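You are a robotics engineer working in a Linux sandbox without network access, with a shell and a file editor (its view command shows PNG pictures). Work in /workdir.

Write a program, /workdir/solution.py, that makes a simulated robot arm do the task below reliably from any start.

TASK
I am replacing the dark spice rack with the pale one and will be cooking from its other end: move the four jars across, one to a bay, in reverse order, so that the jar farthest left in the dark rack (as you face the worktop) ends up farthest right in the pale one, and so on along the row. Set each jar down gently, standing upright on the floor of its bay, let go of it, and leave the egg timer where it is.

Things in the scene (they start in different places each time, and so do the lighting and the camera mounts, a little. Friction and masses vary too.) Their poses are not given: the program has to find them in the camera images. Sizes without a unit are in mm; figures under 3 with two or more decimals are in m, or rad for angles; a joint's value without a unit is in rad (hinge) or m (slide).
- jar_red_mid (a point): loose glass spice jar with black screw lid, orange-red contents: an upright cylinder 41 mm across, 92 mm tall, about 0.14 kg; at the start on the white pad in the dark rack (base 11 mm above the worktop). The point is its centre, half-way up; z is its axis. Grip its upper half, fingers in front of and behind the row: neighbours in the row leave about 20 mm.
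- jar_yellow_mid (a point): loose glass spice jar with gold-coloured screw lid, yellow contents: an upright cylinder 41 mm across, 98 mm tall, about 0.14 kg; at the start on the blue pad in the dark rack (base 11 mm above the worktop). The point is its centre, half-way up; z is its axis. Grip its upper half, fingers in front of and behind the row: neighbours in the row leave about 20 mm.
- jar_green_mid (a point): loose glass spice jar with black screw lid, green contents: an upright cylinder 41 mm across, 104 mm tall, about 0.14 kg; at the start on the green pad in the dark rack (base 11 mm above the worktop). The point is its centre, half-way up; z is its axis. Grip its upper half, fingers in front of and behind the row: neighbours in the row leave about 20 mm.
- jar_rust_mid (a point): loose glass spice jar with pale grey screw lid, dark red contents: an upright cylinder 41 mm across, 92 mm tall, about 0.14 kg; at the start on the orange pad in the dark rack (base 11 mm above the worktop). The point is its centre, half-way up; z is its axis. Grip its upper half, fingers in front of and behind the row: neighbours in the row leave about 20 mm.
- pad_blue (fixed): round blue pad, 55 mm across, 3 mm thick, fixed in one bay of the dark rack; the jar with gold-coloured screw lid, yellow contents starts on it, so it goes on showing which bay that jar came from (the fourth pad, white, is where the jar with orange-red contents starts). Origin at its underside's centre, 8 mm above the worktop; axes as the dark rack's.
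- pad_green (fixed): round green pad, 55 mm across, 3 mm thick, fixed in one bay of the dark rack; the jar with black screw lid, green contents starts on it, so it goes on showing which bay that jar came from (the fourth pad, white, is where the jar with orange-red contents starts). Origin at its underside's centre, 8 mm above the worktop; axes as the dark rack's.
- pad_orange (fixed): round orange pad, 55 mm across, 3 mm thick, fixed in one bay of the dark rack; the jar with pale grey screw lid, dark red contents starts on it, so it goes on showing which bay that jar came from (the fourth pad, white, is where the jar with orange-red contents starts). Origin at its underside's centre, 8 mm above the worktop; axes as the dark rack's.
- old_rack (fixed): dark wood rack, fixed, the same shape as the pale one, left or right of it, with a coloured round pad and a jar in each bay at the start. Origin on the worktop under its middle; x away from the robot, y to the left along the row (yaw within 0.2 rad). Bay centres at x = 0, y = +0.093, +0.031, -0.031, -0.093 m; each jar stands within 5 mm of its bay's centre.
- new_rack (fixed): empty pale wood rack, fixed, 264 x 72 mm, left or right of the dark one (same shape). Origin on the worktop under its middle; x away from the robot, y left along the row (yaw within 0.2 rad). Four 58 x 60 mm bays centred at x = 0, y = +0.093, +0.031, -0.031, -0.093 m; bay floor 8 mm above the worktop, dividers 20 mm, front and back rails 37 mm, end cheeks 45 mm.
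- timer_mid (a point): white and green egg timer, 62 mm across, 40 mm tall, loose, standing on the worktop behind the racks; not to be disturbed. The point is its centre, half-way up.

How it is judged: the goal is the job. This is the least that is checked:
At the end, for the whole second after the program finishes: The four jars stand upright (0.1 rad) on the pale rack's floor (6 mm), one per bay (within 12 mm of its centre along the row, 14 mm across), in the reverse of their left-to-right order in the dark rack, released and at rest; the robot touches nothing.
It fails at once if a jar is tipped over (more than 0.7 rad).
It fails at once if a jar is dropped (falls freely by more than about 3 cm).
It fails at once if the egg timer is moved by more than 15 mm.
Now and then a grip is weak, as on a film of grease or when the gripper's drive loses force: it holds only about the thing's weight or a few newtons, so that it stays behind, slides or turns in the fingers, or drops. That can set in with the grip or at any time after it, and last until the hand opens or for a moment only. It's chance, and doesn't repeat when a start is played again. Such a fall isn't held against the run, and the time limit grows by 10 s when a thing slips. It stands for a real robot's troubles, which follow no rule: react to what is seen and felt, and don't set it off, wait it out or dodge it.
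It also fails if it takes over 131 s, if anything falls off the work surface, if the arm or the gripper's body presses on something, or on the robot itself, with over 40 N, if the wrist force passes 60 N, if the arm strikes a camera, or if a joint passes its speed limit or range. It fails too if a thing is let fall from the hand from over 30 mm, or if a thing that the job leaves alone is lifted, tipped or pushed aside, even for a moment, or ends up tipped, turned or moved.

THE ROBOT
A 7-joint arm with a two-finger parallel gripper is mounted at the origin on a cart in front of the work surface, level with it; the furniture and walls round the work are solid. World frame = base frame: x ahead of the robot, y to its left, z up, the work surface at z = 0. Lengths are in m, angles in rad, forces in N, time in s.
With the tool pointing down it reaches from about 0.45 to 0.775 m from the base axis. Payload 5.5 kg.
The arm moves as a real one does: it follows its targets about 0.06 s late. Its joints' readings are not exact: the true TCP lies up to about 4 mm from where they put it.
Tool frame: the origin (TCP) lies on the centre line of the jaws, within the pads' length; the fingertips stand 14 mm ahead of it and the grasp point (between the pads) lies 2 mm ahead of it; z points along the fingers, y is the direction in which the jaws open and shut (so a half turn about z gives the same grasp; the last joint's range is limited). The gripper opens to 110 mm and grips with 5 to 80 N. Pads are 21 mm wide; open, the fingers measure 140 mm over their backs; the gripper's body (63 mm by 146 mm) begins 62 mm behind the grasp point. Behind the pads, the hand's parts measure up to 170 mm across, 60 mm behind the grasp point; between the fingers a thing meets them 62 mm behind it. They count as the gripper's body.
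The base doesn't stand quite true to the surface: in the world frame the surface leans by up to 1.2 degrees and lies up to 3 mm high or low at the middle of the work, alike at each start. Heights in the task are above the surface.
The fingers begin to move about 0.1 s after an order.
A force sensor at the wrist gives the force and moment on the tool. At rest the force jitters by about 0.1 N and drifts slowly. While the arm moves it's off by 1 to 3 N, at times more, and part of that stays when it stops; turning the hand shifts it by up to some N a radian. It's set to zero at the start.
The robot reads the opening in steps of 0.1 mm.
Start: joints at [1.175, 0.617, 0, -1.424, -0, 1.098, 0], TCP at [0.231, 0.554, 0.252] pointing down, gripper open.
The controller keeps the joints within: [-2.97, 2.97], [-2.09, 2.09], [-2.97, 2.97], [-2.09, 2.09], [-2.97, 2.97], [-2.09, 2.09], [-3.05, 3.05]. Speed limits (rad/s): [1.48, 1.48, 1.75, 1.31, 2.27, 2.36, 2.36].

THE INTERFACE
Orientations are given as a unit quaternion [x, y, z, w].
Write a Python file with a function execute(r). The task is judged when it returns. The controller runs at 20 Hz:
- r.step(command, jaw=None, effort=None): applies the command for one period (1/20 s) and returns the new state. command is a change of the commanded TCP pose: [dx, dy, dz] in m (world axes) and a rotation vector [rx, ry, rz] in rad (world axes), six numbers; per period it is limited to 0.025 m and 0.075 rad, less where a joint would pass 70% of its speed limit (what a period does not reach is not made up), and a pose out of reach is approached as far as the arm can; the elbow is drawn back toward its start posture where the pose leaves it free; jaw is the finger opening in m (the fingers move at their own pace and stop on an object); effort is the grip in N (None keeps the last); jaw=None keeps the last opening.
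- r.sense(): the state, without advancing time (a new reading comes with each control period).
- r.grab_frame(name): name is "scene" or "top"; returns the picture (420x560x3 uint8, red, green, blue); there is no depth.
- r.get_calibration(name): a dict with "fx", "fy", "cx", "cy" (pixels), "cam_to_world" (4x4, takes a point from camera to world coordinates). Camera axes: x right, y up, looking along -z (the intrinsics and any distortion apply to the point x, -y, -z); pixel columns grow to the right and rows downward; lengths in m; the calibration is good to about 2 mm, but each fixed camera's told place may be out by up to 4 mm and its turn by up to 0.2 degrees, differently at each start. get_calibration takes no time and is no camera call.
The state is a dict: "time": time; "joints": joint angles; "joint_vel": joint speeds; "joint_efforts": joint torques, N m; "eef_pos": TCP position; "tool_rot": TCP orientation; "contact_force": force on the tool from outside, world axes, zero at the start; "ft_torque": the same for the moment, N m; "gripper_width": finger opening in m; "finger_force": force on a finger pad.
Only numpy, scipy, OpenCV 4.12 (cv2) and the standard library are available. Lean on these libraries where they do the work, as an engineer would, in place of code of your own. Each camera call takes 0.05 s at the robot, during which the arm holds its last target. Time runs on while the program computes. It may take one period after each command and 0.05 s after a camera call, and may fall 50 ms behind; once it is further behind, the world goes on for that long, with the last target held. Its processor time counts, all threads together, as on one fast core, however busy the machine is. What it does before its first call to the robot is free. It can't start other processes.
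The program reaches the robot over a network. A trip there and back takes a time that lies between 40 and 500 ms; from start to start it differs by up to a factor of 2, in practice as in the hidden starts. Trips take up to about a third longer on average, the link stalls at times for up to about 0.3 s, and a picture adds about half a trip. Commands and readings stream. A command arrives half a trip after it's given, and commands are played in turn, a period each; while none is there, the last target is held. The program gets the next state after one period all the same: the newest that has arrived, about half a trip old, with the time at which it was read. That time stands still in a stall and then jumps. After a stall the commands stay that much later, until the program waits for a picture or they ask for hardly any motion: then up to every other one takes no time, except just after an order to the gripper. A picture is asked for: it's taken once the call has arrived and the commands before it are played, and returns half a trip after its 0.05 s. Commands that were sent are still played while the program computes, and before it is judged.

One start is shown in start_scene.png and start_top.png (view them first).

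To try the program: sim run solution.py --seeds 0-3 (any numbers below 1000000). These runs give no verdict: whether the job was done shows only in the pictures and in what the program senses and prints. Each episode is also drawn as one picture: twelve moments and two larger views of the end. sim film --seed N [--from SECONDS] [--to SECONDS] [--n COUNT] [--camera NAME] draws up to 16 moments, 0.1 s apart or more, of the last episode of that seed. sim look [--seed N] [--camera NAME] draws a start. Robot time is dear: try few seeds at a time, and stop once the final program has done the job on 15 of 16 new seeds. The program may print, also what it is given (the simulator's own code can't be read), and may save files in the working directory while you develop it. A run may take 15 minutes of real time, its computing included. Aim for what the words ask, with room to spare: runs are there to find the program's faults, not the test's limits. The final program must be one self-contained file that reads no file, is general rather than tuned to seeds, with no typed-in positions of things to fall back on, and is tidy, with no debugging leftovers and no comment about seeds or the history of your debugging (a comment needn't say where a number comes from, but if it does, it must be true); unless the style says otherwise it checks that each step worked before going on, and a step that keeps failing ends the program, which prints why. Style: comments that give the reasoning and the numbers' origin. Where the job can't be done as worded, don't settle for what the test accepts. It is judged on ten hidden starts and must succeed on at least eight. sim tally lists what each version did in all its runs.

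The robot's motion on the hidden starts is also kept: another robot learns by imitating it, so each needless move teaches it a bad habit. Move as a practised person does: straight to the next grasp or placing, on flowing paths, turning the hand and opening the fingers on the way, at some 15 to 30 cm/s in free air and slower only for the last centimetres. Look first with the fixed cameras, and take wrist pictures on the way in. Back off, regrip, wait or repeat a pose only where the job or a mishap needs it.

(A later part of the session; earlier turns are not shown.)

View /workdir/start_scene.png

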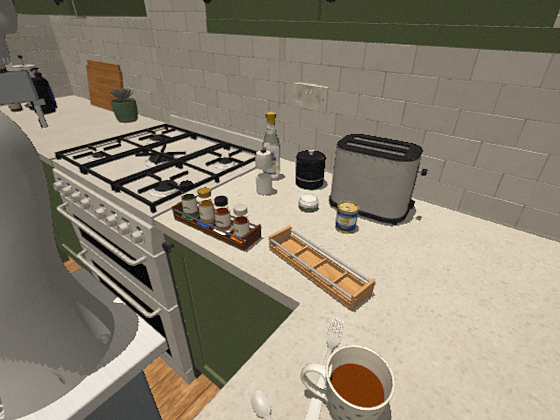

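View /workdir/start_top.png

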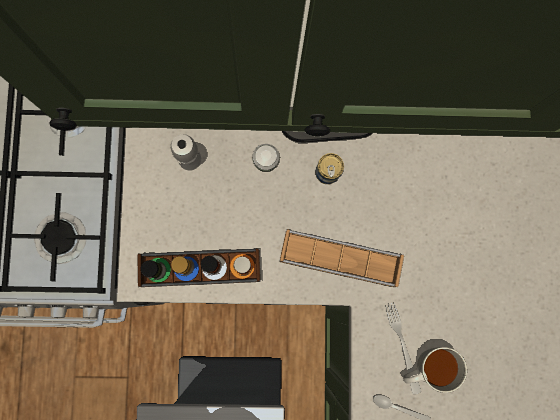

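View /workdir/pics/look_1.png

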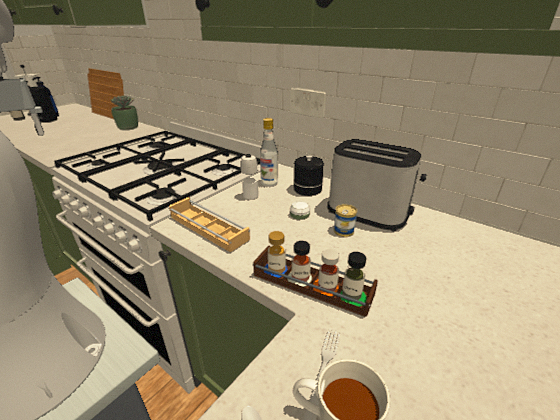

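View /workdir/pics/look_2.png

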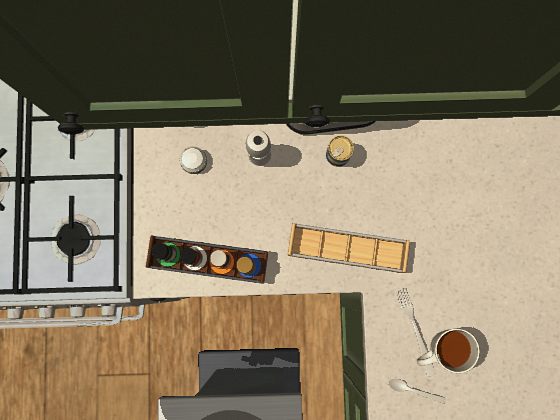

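```bash
cd /workdir; mkdir -p dev data; cat > dev/probe.py <<'E'
import numpy as np, pickle, time, os, glob
def execute(r):
    d={}
    s=r.sense(); print(s)
    for n in ("top","scene"):
        d[n]=r.grab_frame(n); d[n+"_cal"]=r.get_calibration(n); print(n, r.sense()["time"])
    d["top2"]=r.grab_frame("top")
    d["s"]=s
    print(d["top_cal"],d["scene_cal"])
    k=len(glob.glob("/workdir/data/p*.pkl"))
    pickle.dump(d,open("/workdir/data/p%02d_%d.pkl"%(k,os.getpid()),"wb"))
E
time sim run dev/probe.py --seeds 0-1; ls data pics
```

```text
seed 0: ran (1.9 s)
  peaks (forces smoothed over 0.04 s; joint_speed as a share of its limit): {'wrist_N': 0.05, 'joint_speed': 0.0}
  printed:
    {'time': 0.0, 'joints': array([ 1.17499877e+00,  6.17299483e-01,  2.43953101e-06, -1.42439912e+00,
           -1.13737801e-08,  1.09829408e+00,  2.22397741e-06]), 'joint_vel': array([-0.00152311, -0.00043254, -0.00150692,  0.00024304,  0.00069536,
            0.00222047,  0.00031548]), 'joint_efforts': array([-4.08742814e-01, -6.07142345e+01, -6.48969030e-01,  2.45521664e+01,
           -6.43314329e-01,  2.27515459e-02,  1.94074503e-02]), 'eef_pos': array([0.23132747, 0.55361937, 0.25151085]), 'tool_rot': array([-5.54281147e-01,  8.32329123e-01,  4.44000829e-04,  6.65460242e-04]), 'contact_force': array([0., 0., 0.]), 'ft_torque': array([-0.0025479 , -0.00164808, -0.00383244]), 'finger_force': 0.0, 'gripper_width': 0.1105}
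    top 0.1333
    scene 0.375
    {'fx': 608.781348878462, 'fy': 608.781348878462, 'cx': 277.3416775192707, 'cy': 209.45451700950744, 'cam_to_world': array([[ 0.00405685,  0.99103288, -0.13355663,  0.39996103],
           [-0.99991343,  0.00234845, -0.01294665, -0.1227284 ],
           [-0.01251691,  0.13359759,  0.99095661,  1.36899146],
           [ 0.        ,  0.        ,  0.        ,  1.        ]])} {'fx': 315.64074231358006, 'fy': 315.64074231358006, 'cx': 282.8715208233674, 'cy': 212.24989037893383, 'cam_to_world': array([[ 0.60484767,  0.42887202, -0.67099037, -0.00790268],
           [-0.7953739 ,  0.28382949, -0.53555689, -0.58166456],
           [-0.03923851,  0.85761857,  0.51278722,  0.49070684],
           [ 0.        ,  0.        ,  0.        ,  1.        ]])}
seed 1: ran (1.69 s)
  peaks (forces smoothed over 0.04 s; joint_speed as a share of its limit): {'wrist_N': 0.05, 'joint_speed': 0.0}
  printed:
    {'time': 0.0, 'joints': array([ 1.17500029e+00,  6.17300877e-01,  3.18676301e-07, -1.42440064e+00,
            4.18226234e-07,  1.09829810e+00, -7.81943796e-07]), 'joint_vel': array([-0.00129061,  0.00015792,  0.00152647,  0.00161848,  0.00089494,
            0.00101362,  0.00077098]), 'joint_efforts': array([-4.05914433e-01, -6.06931887e+01, -6.38851528e-01,  2.45772191e+01,
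           -6.24566962e-01,  3.08346228e-02,  1.90779290e-02]), 'eef_pos': array([0.23132688, 0.55361754, 0.25150947]), 'tool_rot': array([-5.54282232e-01,  8.32328404e-01,  4.41727536e-04,  6.62811097e-04]), 'contact_force': array([0., 0., 0.]), 'ft_torque': array([ 0.00378189, -0.0086528 ,  0.00256002]), 'finger_force': 0.0, 'gripper_width': 0.1105}
    top 0.1
    scene 0.2333
    {'fx': 608.781348878462, 'fy': 608.781348878462, 'cx': 277.3416775192707, 'cy': 209.45451700950744, 'cam_to_world': array([[-0.01928192,  0.99386041, -0.1089481 ,  0.40220812],
           [-0.99977503, -0.02012957, -0.00668574, -0.13413021],
           [-0.00883777,  0.10879468,  0.99402496,  1.36592597],
           [ 0.        ,  0.        ,  0.        ,  1.        ]])} {'fx': 315.64074231358006, 'fy': 315.64074231358006, 'cx': 282.8715208233674, 'cy': 212.24989037893383, 'cam_to_world': array([[ 0.61008746,  0.41150082, -0.67709702,  0.00740746],
           [-0.79218463,  0.30019394, -0.53134462, -0.56393302],
           [-0.01538833,  0.86055254,  0.50912918,  0.49553835],
           [ 0.        ,  0.        ,  0.        ,  1.        ]])}
2 run
data:
p00_925.pkl
p01_924.pkl

pics:
look_1.png
look_2.png

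real	0m13.323s
user	0m0.055s
sys	0m0.016s
```

```bash
cd /workdir; sed -i 's/; print(s)//; s/; print(n, r.sense()\["time"\])//; /print(d\["top_cal/d' dev/probe.py; for s in 2 3 4 5 6 7 8 9 10 11 12 13 14 15; do sim run dev/probe.py --seeds $s | head -1; done; ls data
cat > dev/show.py <<'E'
import pickle,glob,cv2,numpy as np
fs=sorted(glob.glob('data/p*.pkl'))
D=[pickle.load(open(f,'rb')) for f in fs]
def tile(ims,n):
    while len(ims)%n: ims.append(ims[0]*0)
    return np.vstack([np.hstack(ims[i:i+n]) for i in range(0,len(ims),n)])
cv2.imwrite('pics/tops.png',tile([cv2.resize(d['top'][130:330,100:460,::-1],None,fx=1.4,fy=1.4,interpolation=cv2.INTER_CUBIC) for d in D],4))
cv2.imwrite('pics/scenes.png',tile([cv2.resize(d['scene'][140:330,140:420,::-1],None,fx=1.8,fy=1.8,interpolation=cv2.INTER_CUBIC) for d in D],4))
for i in (0,1):
  cv2.imwrite('pics/z%d.png'%i,np.vstack([cv2.resize(D[i]['top'][200:310,125:425,::-1],None,fx=5,fy=5,interpolation=cv2.INTER_NEAREST),cv2.resize(D[i]['scene'][170:320,150:400,::-1],None,fx=6,fy=6,interpolation=cv2.INTER_NEAREST)]))
E
python3 dev/show.py
```

```text
seed 2: ran (1.84 s)
seed 3: ran (1.69 s)
seed 4: ran (1.78 s)
seed 5: ran (1.94 s)
seed 6: ran (1.72 s)
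seed 7: ran (1.77 s)
seed 8: ran (1.74 s)
seed 9: ran (1.75 s)
seed 10: ran (1.77 s)
seed 11: ran (1.82 s)
seed 12: ran (1.72 s)
seed 13: ran (1.73 s)
seed 14: ran (1.67 s)
seed 15: ran (1.66 s)
p00_925.pkl
p01_924.pkl
p02_961.pkl
p03_974.pkl
p04_987.pkl
p05_1000.pkl
p06_1013.pkl
p07_1026.pkl
p08_1039.pkl
p09_1052.pkl
p10_1065.pkl
p11_1078.pkl
p12_1091.pkl
p13_1104.pkl
p14_1117.pkl
p15_1130.pkl
```

View /workdir/pics/tops.png

View /workdir/pics/scenes.png

View /workdir/pics/z0.png

View /workdir/pics/z1.png

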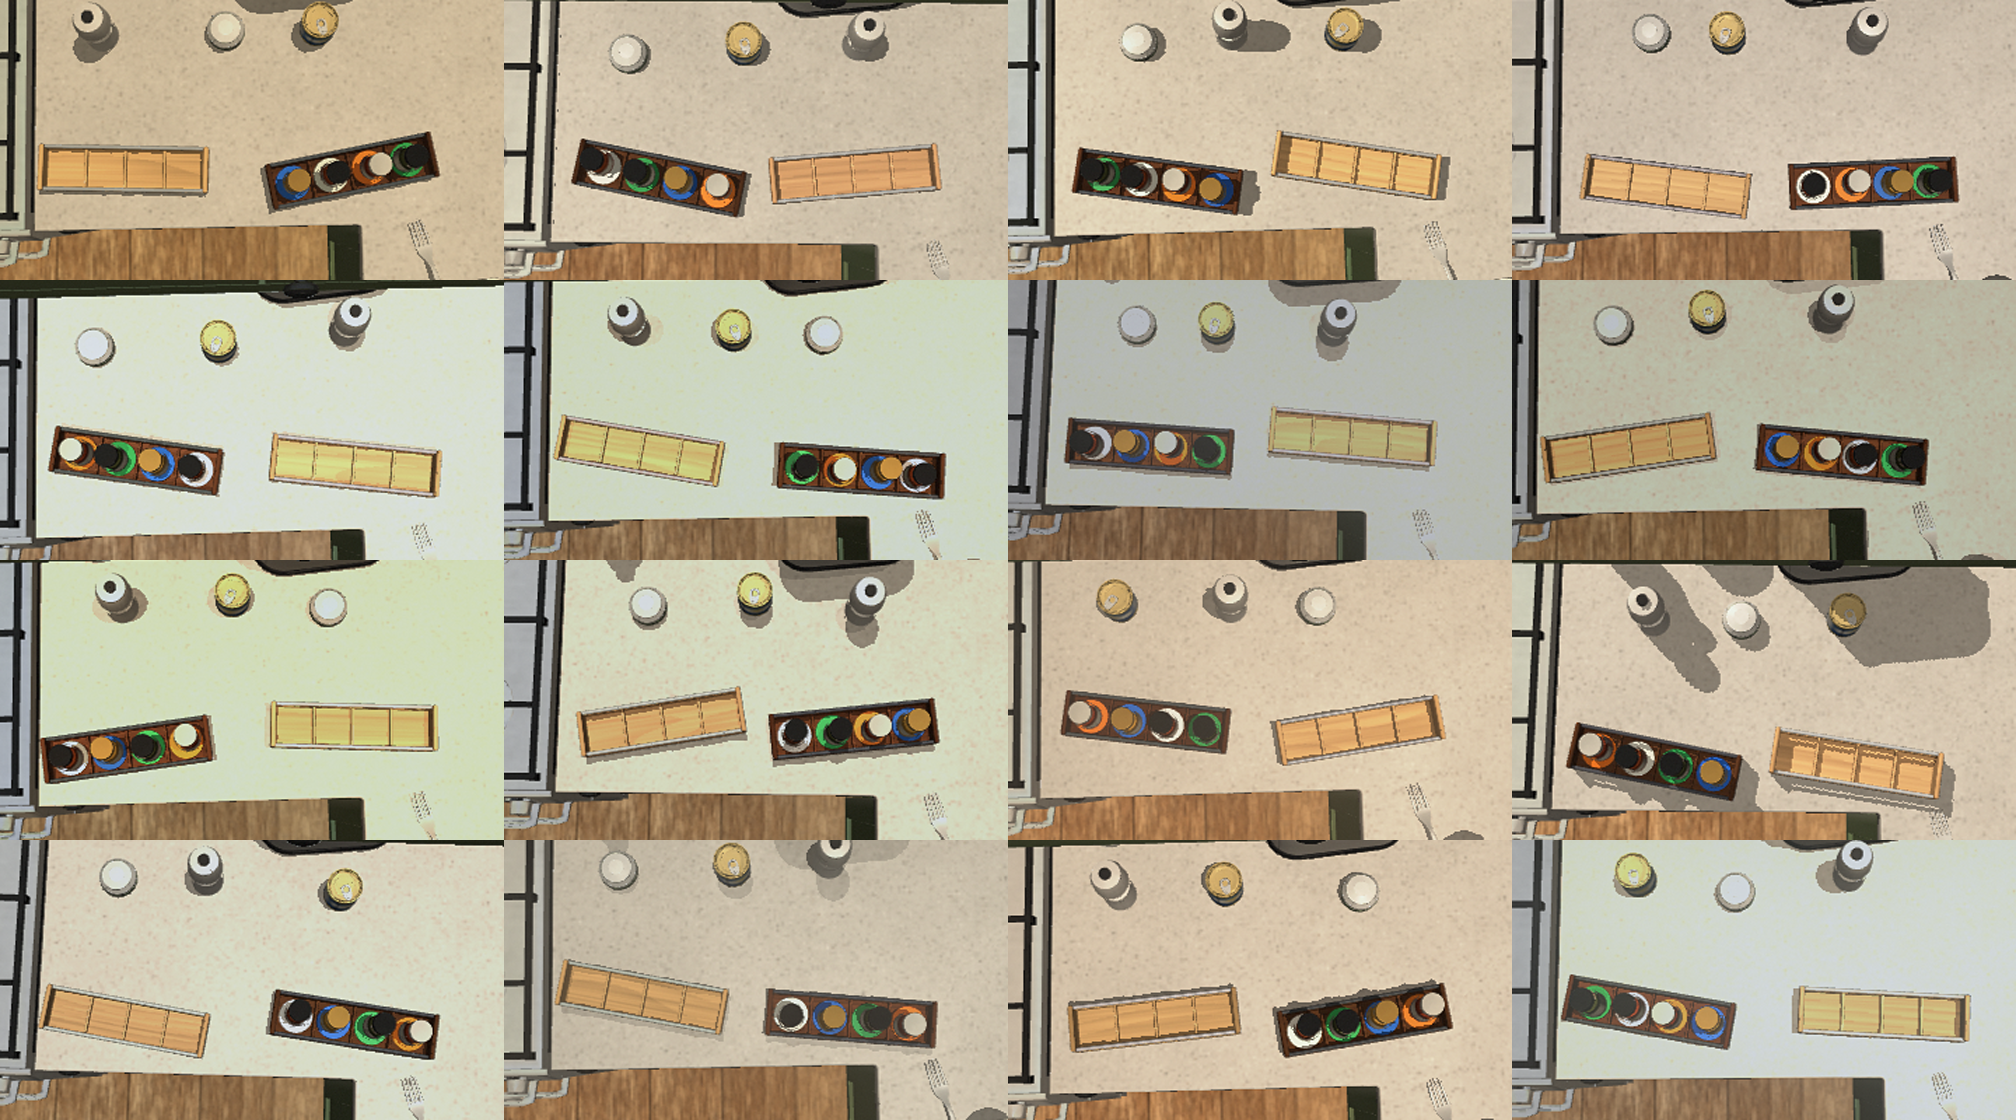

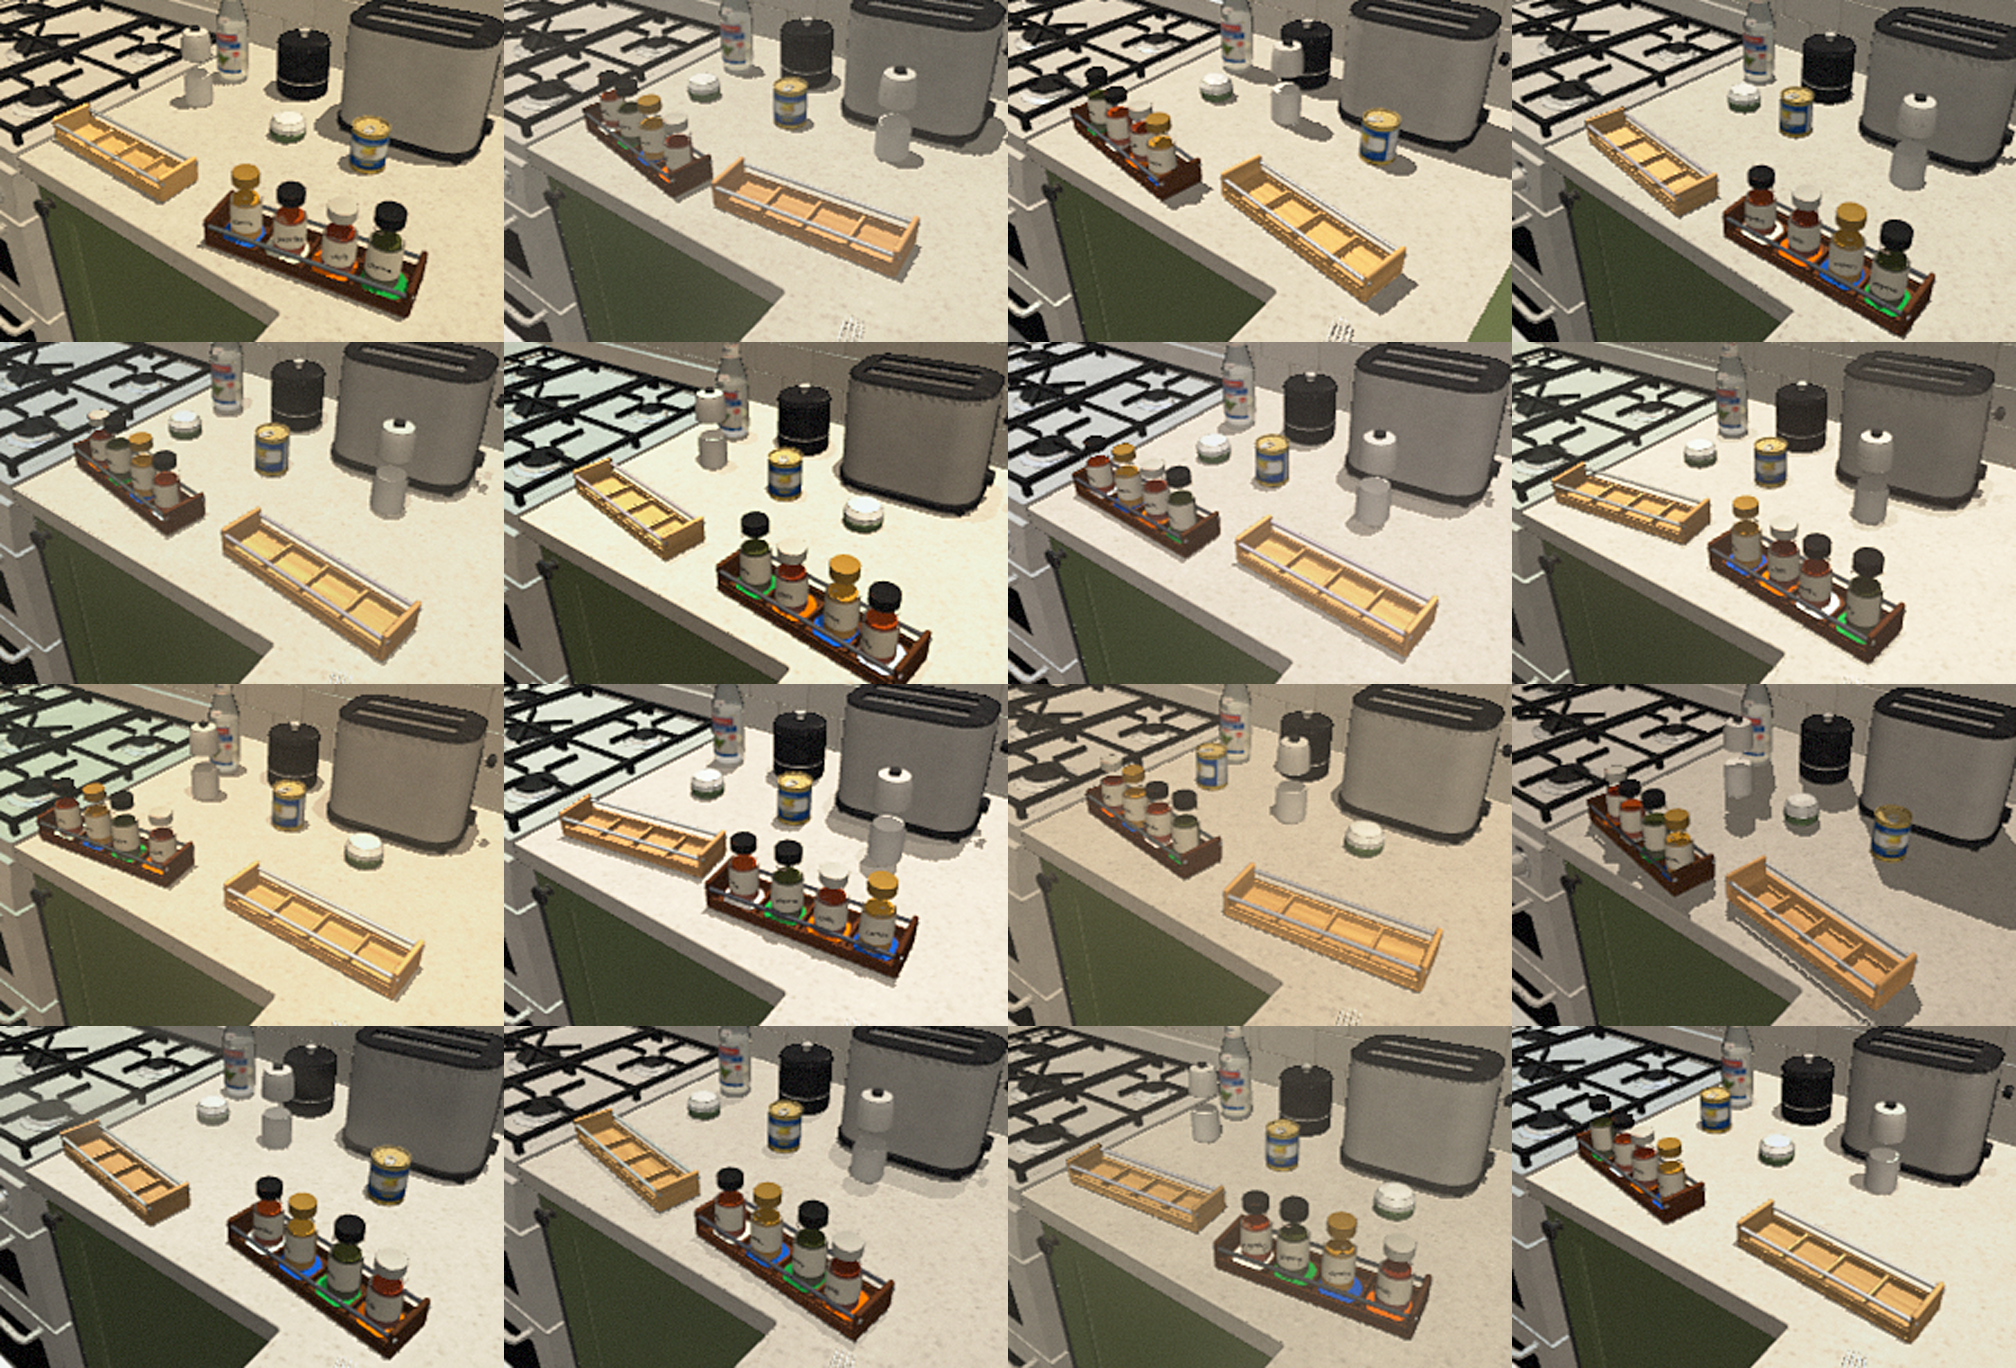

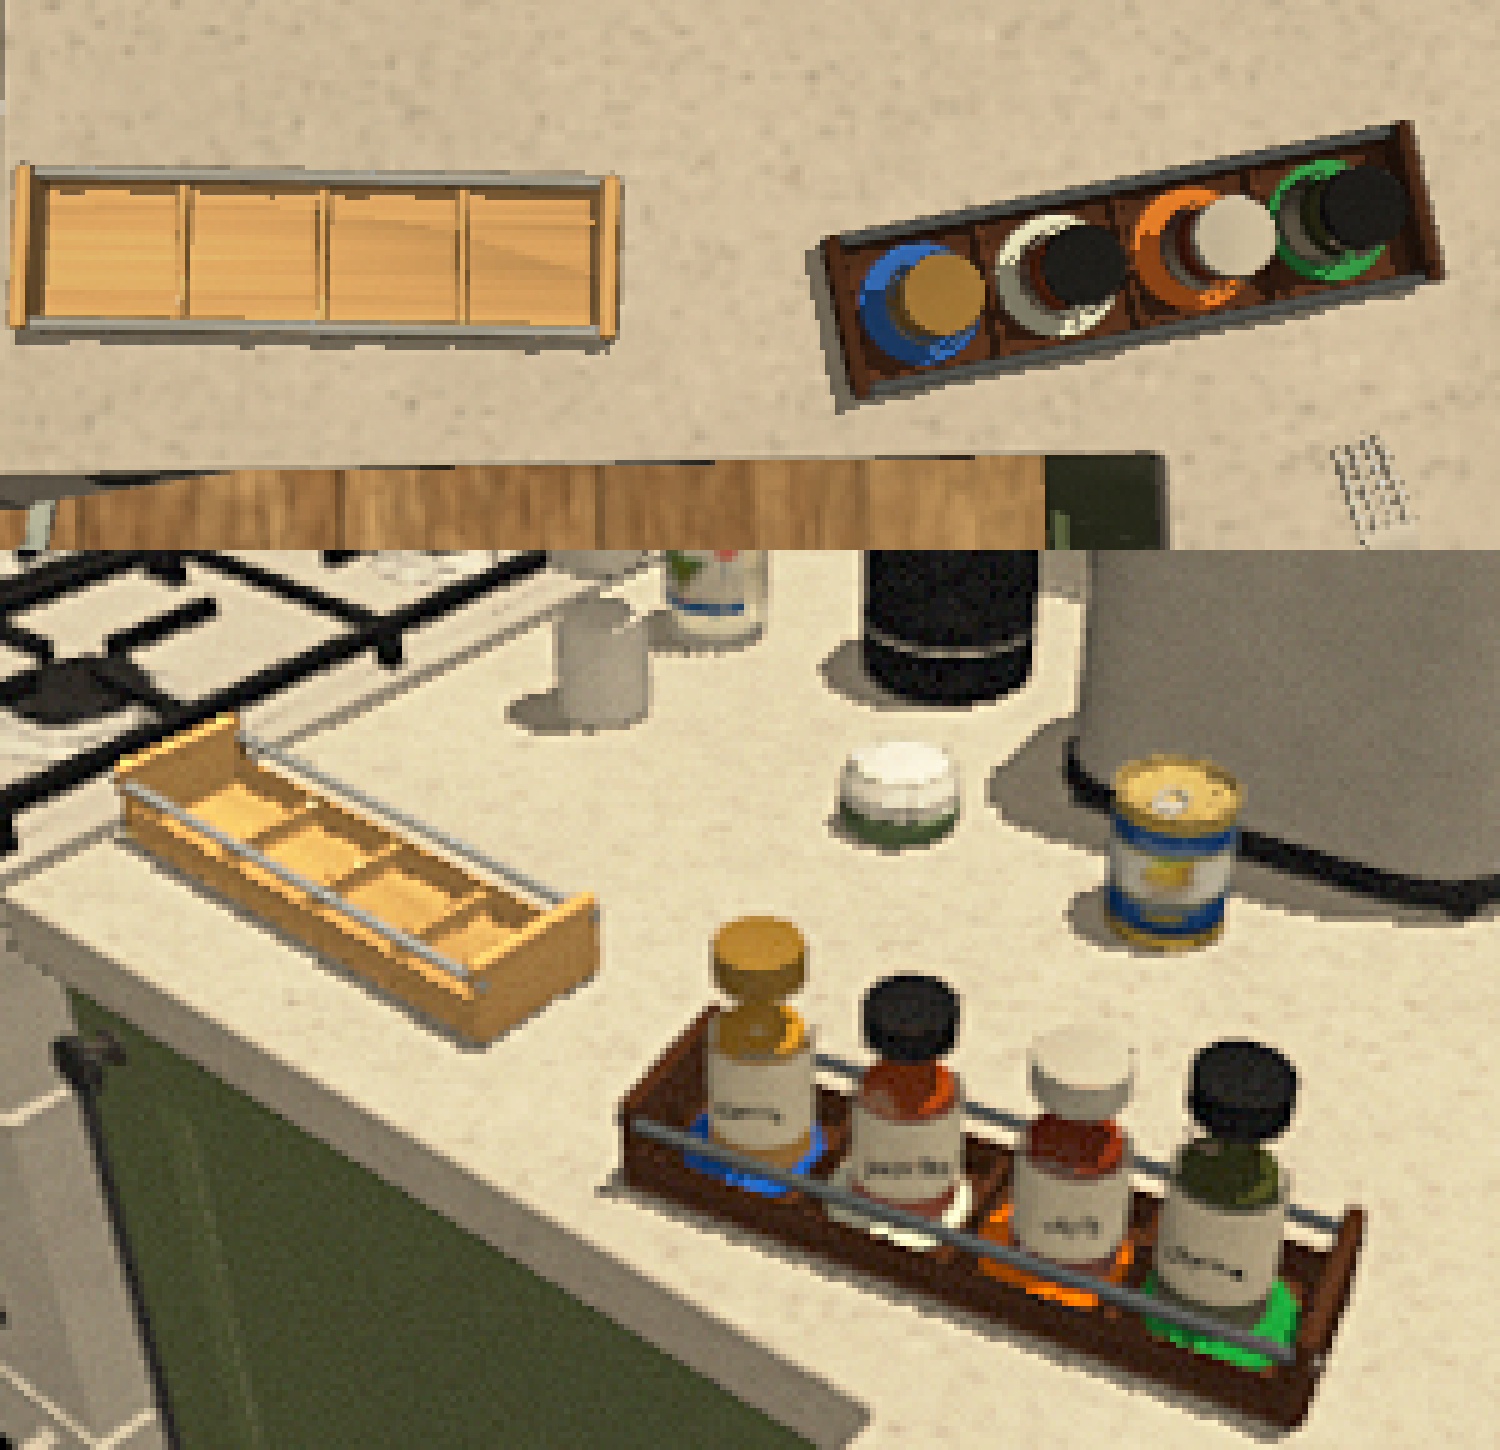

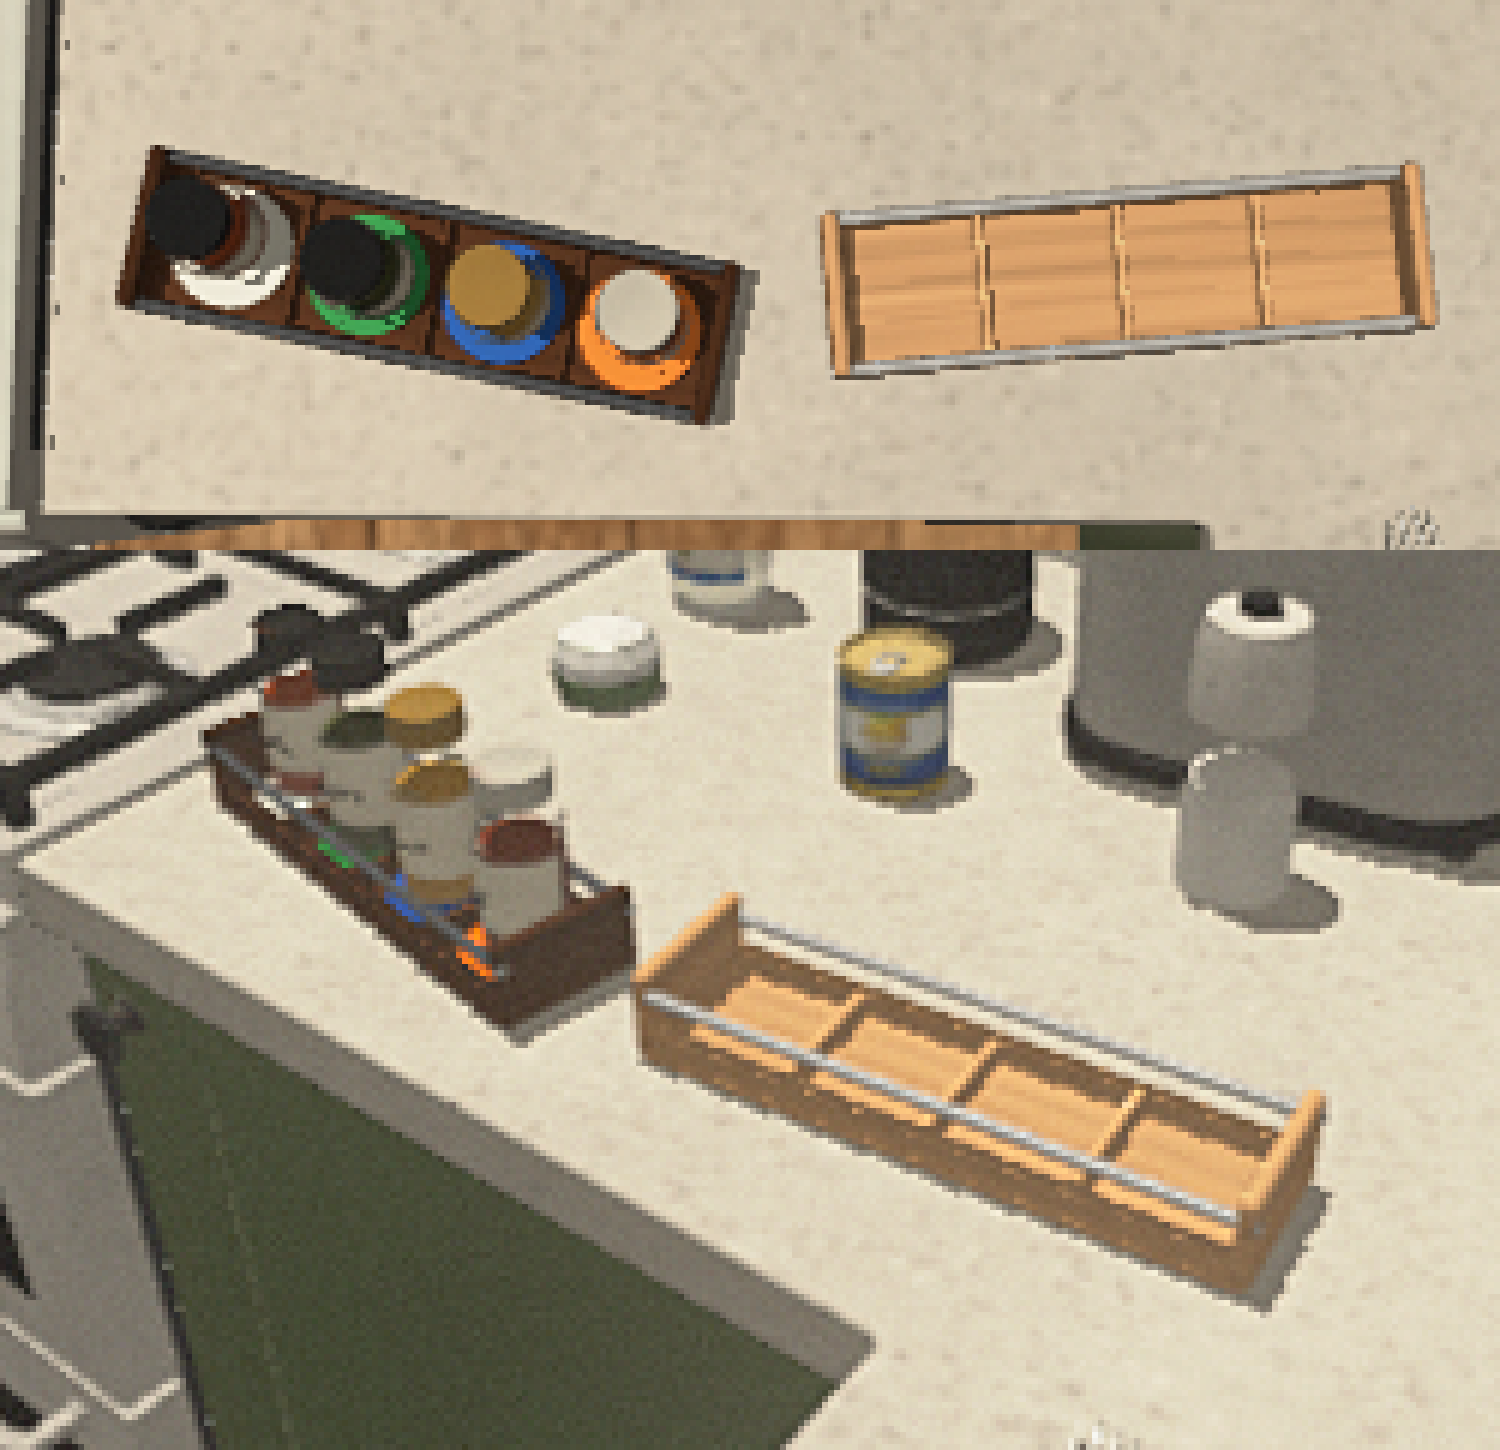

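```bash
cd /workdir; cat > dev/geo.py <<'E'
import pickle,glob,cv2,numpy as np
fs=sorted(glob.glob('data/p*.pkl'))
D=[pickle.load(open(f,'rb')) for f in fs]
def ray(c,u,v):
    T=c['cam_to_world']; return T[:3,3],T[:3,:3]@np.array([(u-c['cx'])/c['fx'],-(v-c['cy'])/c['fy'],-1])
def at(c,u,v,z):
    o,d=ray(c,u,v); return o+d*(z-o[2])/d[2]
d=D[0]
for i,d in enumerate(D):
    im=d['top'].astype(float); w=np.median(im[170:220,150:400].reshape(-1,3),0)
    s=d['scene'].astype(float); ws=np.median(s[250:330,400:540].reshape(-1,3),0)
    print(i,w,ws,np.std(im-d['top2'])/1.41, d['top_cal']['cam_to_world'][:3,3].round(3),d['scene_cal']['cam_to_world'][:3,3].round(3))
d=D[0];c=d['top_cal']
for n,u,v,z in [('pale',188,250,.03),('dark',351,252,.03),('edge',300,292,0),('mill',168,145,.14),('timer',260,152,.04)]: print(n,at(c,u,v,z))
ims=[]
for i in (0,4,6,11):
  d=D[i]; row=[]
  for n,sl in (('top',np.s_[170:320,110:440]),('scene',np.s_[170:320,140:420])):
    im=d[n].astype(np.float32)+1; L=np.log(im); 
    f=L[...,0]-L[...,2]; f-=np.median(f[sl]); 
    row.append(np.clip(f[sl]*300+60,0,255).astype(np.uint8))
  ims.append(np.hstack(row))
cv2.imwrite('pics/f.png',cv2.resize(np.vstack(ims),None,fx=3,fy=3,interpolation=cv2.INTER_NEAREST))
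cv2.imwrite('pics/g.png',np.vstack([cv2.resize(D[0]['top'][225:280,122:255,::-1],None,fx=12,fy=12,interpolation=cv2.INTER_NEAREST),cv2.resize(D[1]['scene'][220:300,250:383,::-1],None,fx=12,fy=12,interpolation=cv2.INTER_NEAREST)]))
E
python3 dev/geo.py
```

View /workdir/pics/f.png

View /workdir/pics/g.png

```text
0 [206. 187. 155.] [228. 212. 174.] 0.9798532031393806 [ 0.402 -0.134  1.366] [ 0.007 -0.564  0.496]
1 [205. 191. 169.] [223. 213. 189.] 0.9215233606180525 [ 0.4   -0.123  1.369] [-0.008 -0.582  0.491]
2 [214. 198. 172.] [112. 119.  76.] 0.991176676211901 [ 0.387 -0.141  1.392] [-0.012 -0.584  0.501]
3 [207. 193. 173.] [222. 212. 188.] 0.961015188306829 [ 0.402 -0.142  1.388] [-0.003 -0.573  0.506]
4 [216. 223. 207.] [231. 224. 197.] 0.9751535684854299 [ 0.404 -0.136  1.363] [ 0.004 -0.561  0.515]
5 [205. 214. 192.] [238. 236. 211.] 1.0498311560453137 [ 0.378 -0.135  1.393] [-0.002 -0.555  0.493]
6 [181. 185. 177.] [235. 224. 207.] 1.0215659667071657 [ 0.386 -0.155  1.392] [ 0.009 -0.556  0.517]
7 [185. 184. 163.] [242. 234. 214.] 1.1234406010284923 [ 0.404 -0.124  1.362] [-0.021 -0.577  0.489]
8 [209. 220. 186.] [235. 223. 185.] 0.9917111127026647 [ 0.377 -0.128  1.383] [-0.024 -0.564  0.512]
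9 [212. 215. 188.] [243. 234. 218.] 1.0017563887070717 [ 0.374 -0.141  1.389] [-0.01  -0.551  0.493]
10 [217. 197. 170.] [215. 196. 165.] 0.886926225432157 [ 0.39  -0.138  1.396] [-0.021 -0.562  0.49 ]
11 [213. 197. 175.] [192. 177. 156.] 0.9498612706477785 [ 0.38  -0.136  1.363] [-0.02  -0.559  0.513]
12 [215. 212. 190.] [228. 221. 200.] 1.0208608861006137 [ 0.383 -0.144  1.395] [ 0.009 -0.568  0.508]
13 [202. 191. 171.] [216. 204. 183.] 0.911121552046903 [ 0.402 -0.15   1.371] [-0.002 -0.565  0.494]
14 [216. 197. 171.] [203. 190. 165.] 0.9037263085391323 [ 0.378 -0.141  1.363] [-0.002 -0.568  0.491]
15 [208. 215. 206.] [229. 222. 199.] 0.9609640287743394 [ 0.38  -0.15   1.361] [-0.026 -0.569  0.49 ]
pale [0.46310878 0.07260751 0.03      ]
dark [ 0.45171475 -0.28451495  0.03      ]
edge [ 0.36629922 -0.17175441  0.        ]
mill [0.67420357 0.09597995 0.14      ]
timer [ 0.67628188 -0.08928294  0.04      ]
```

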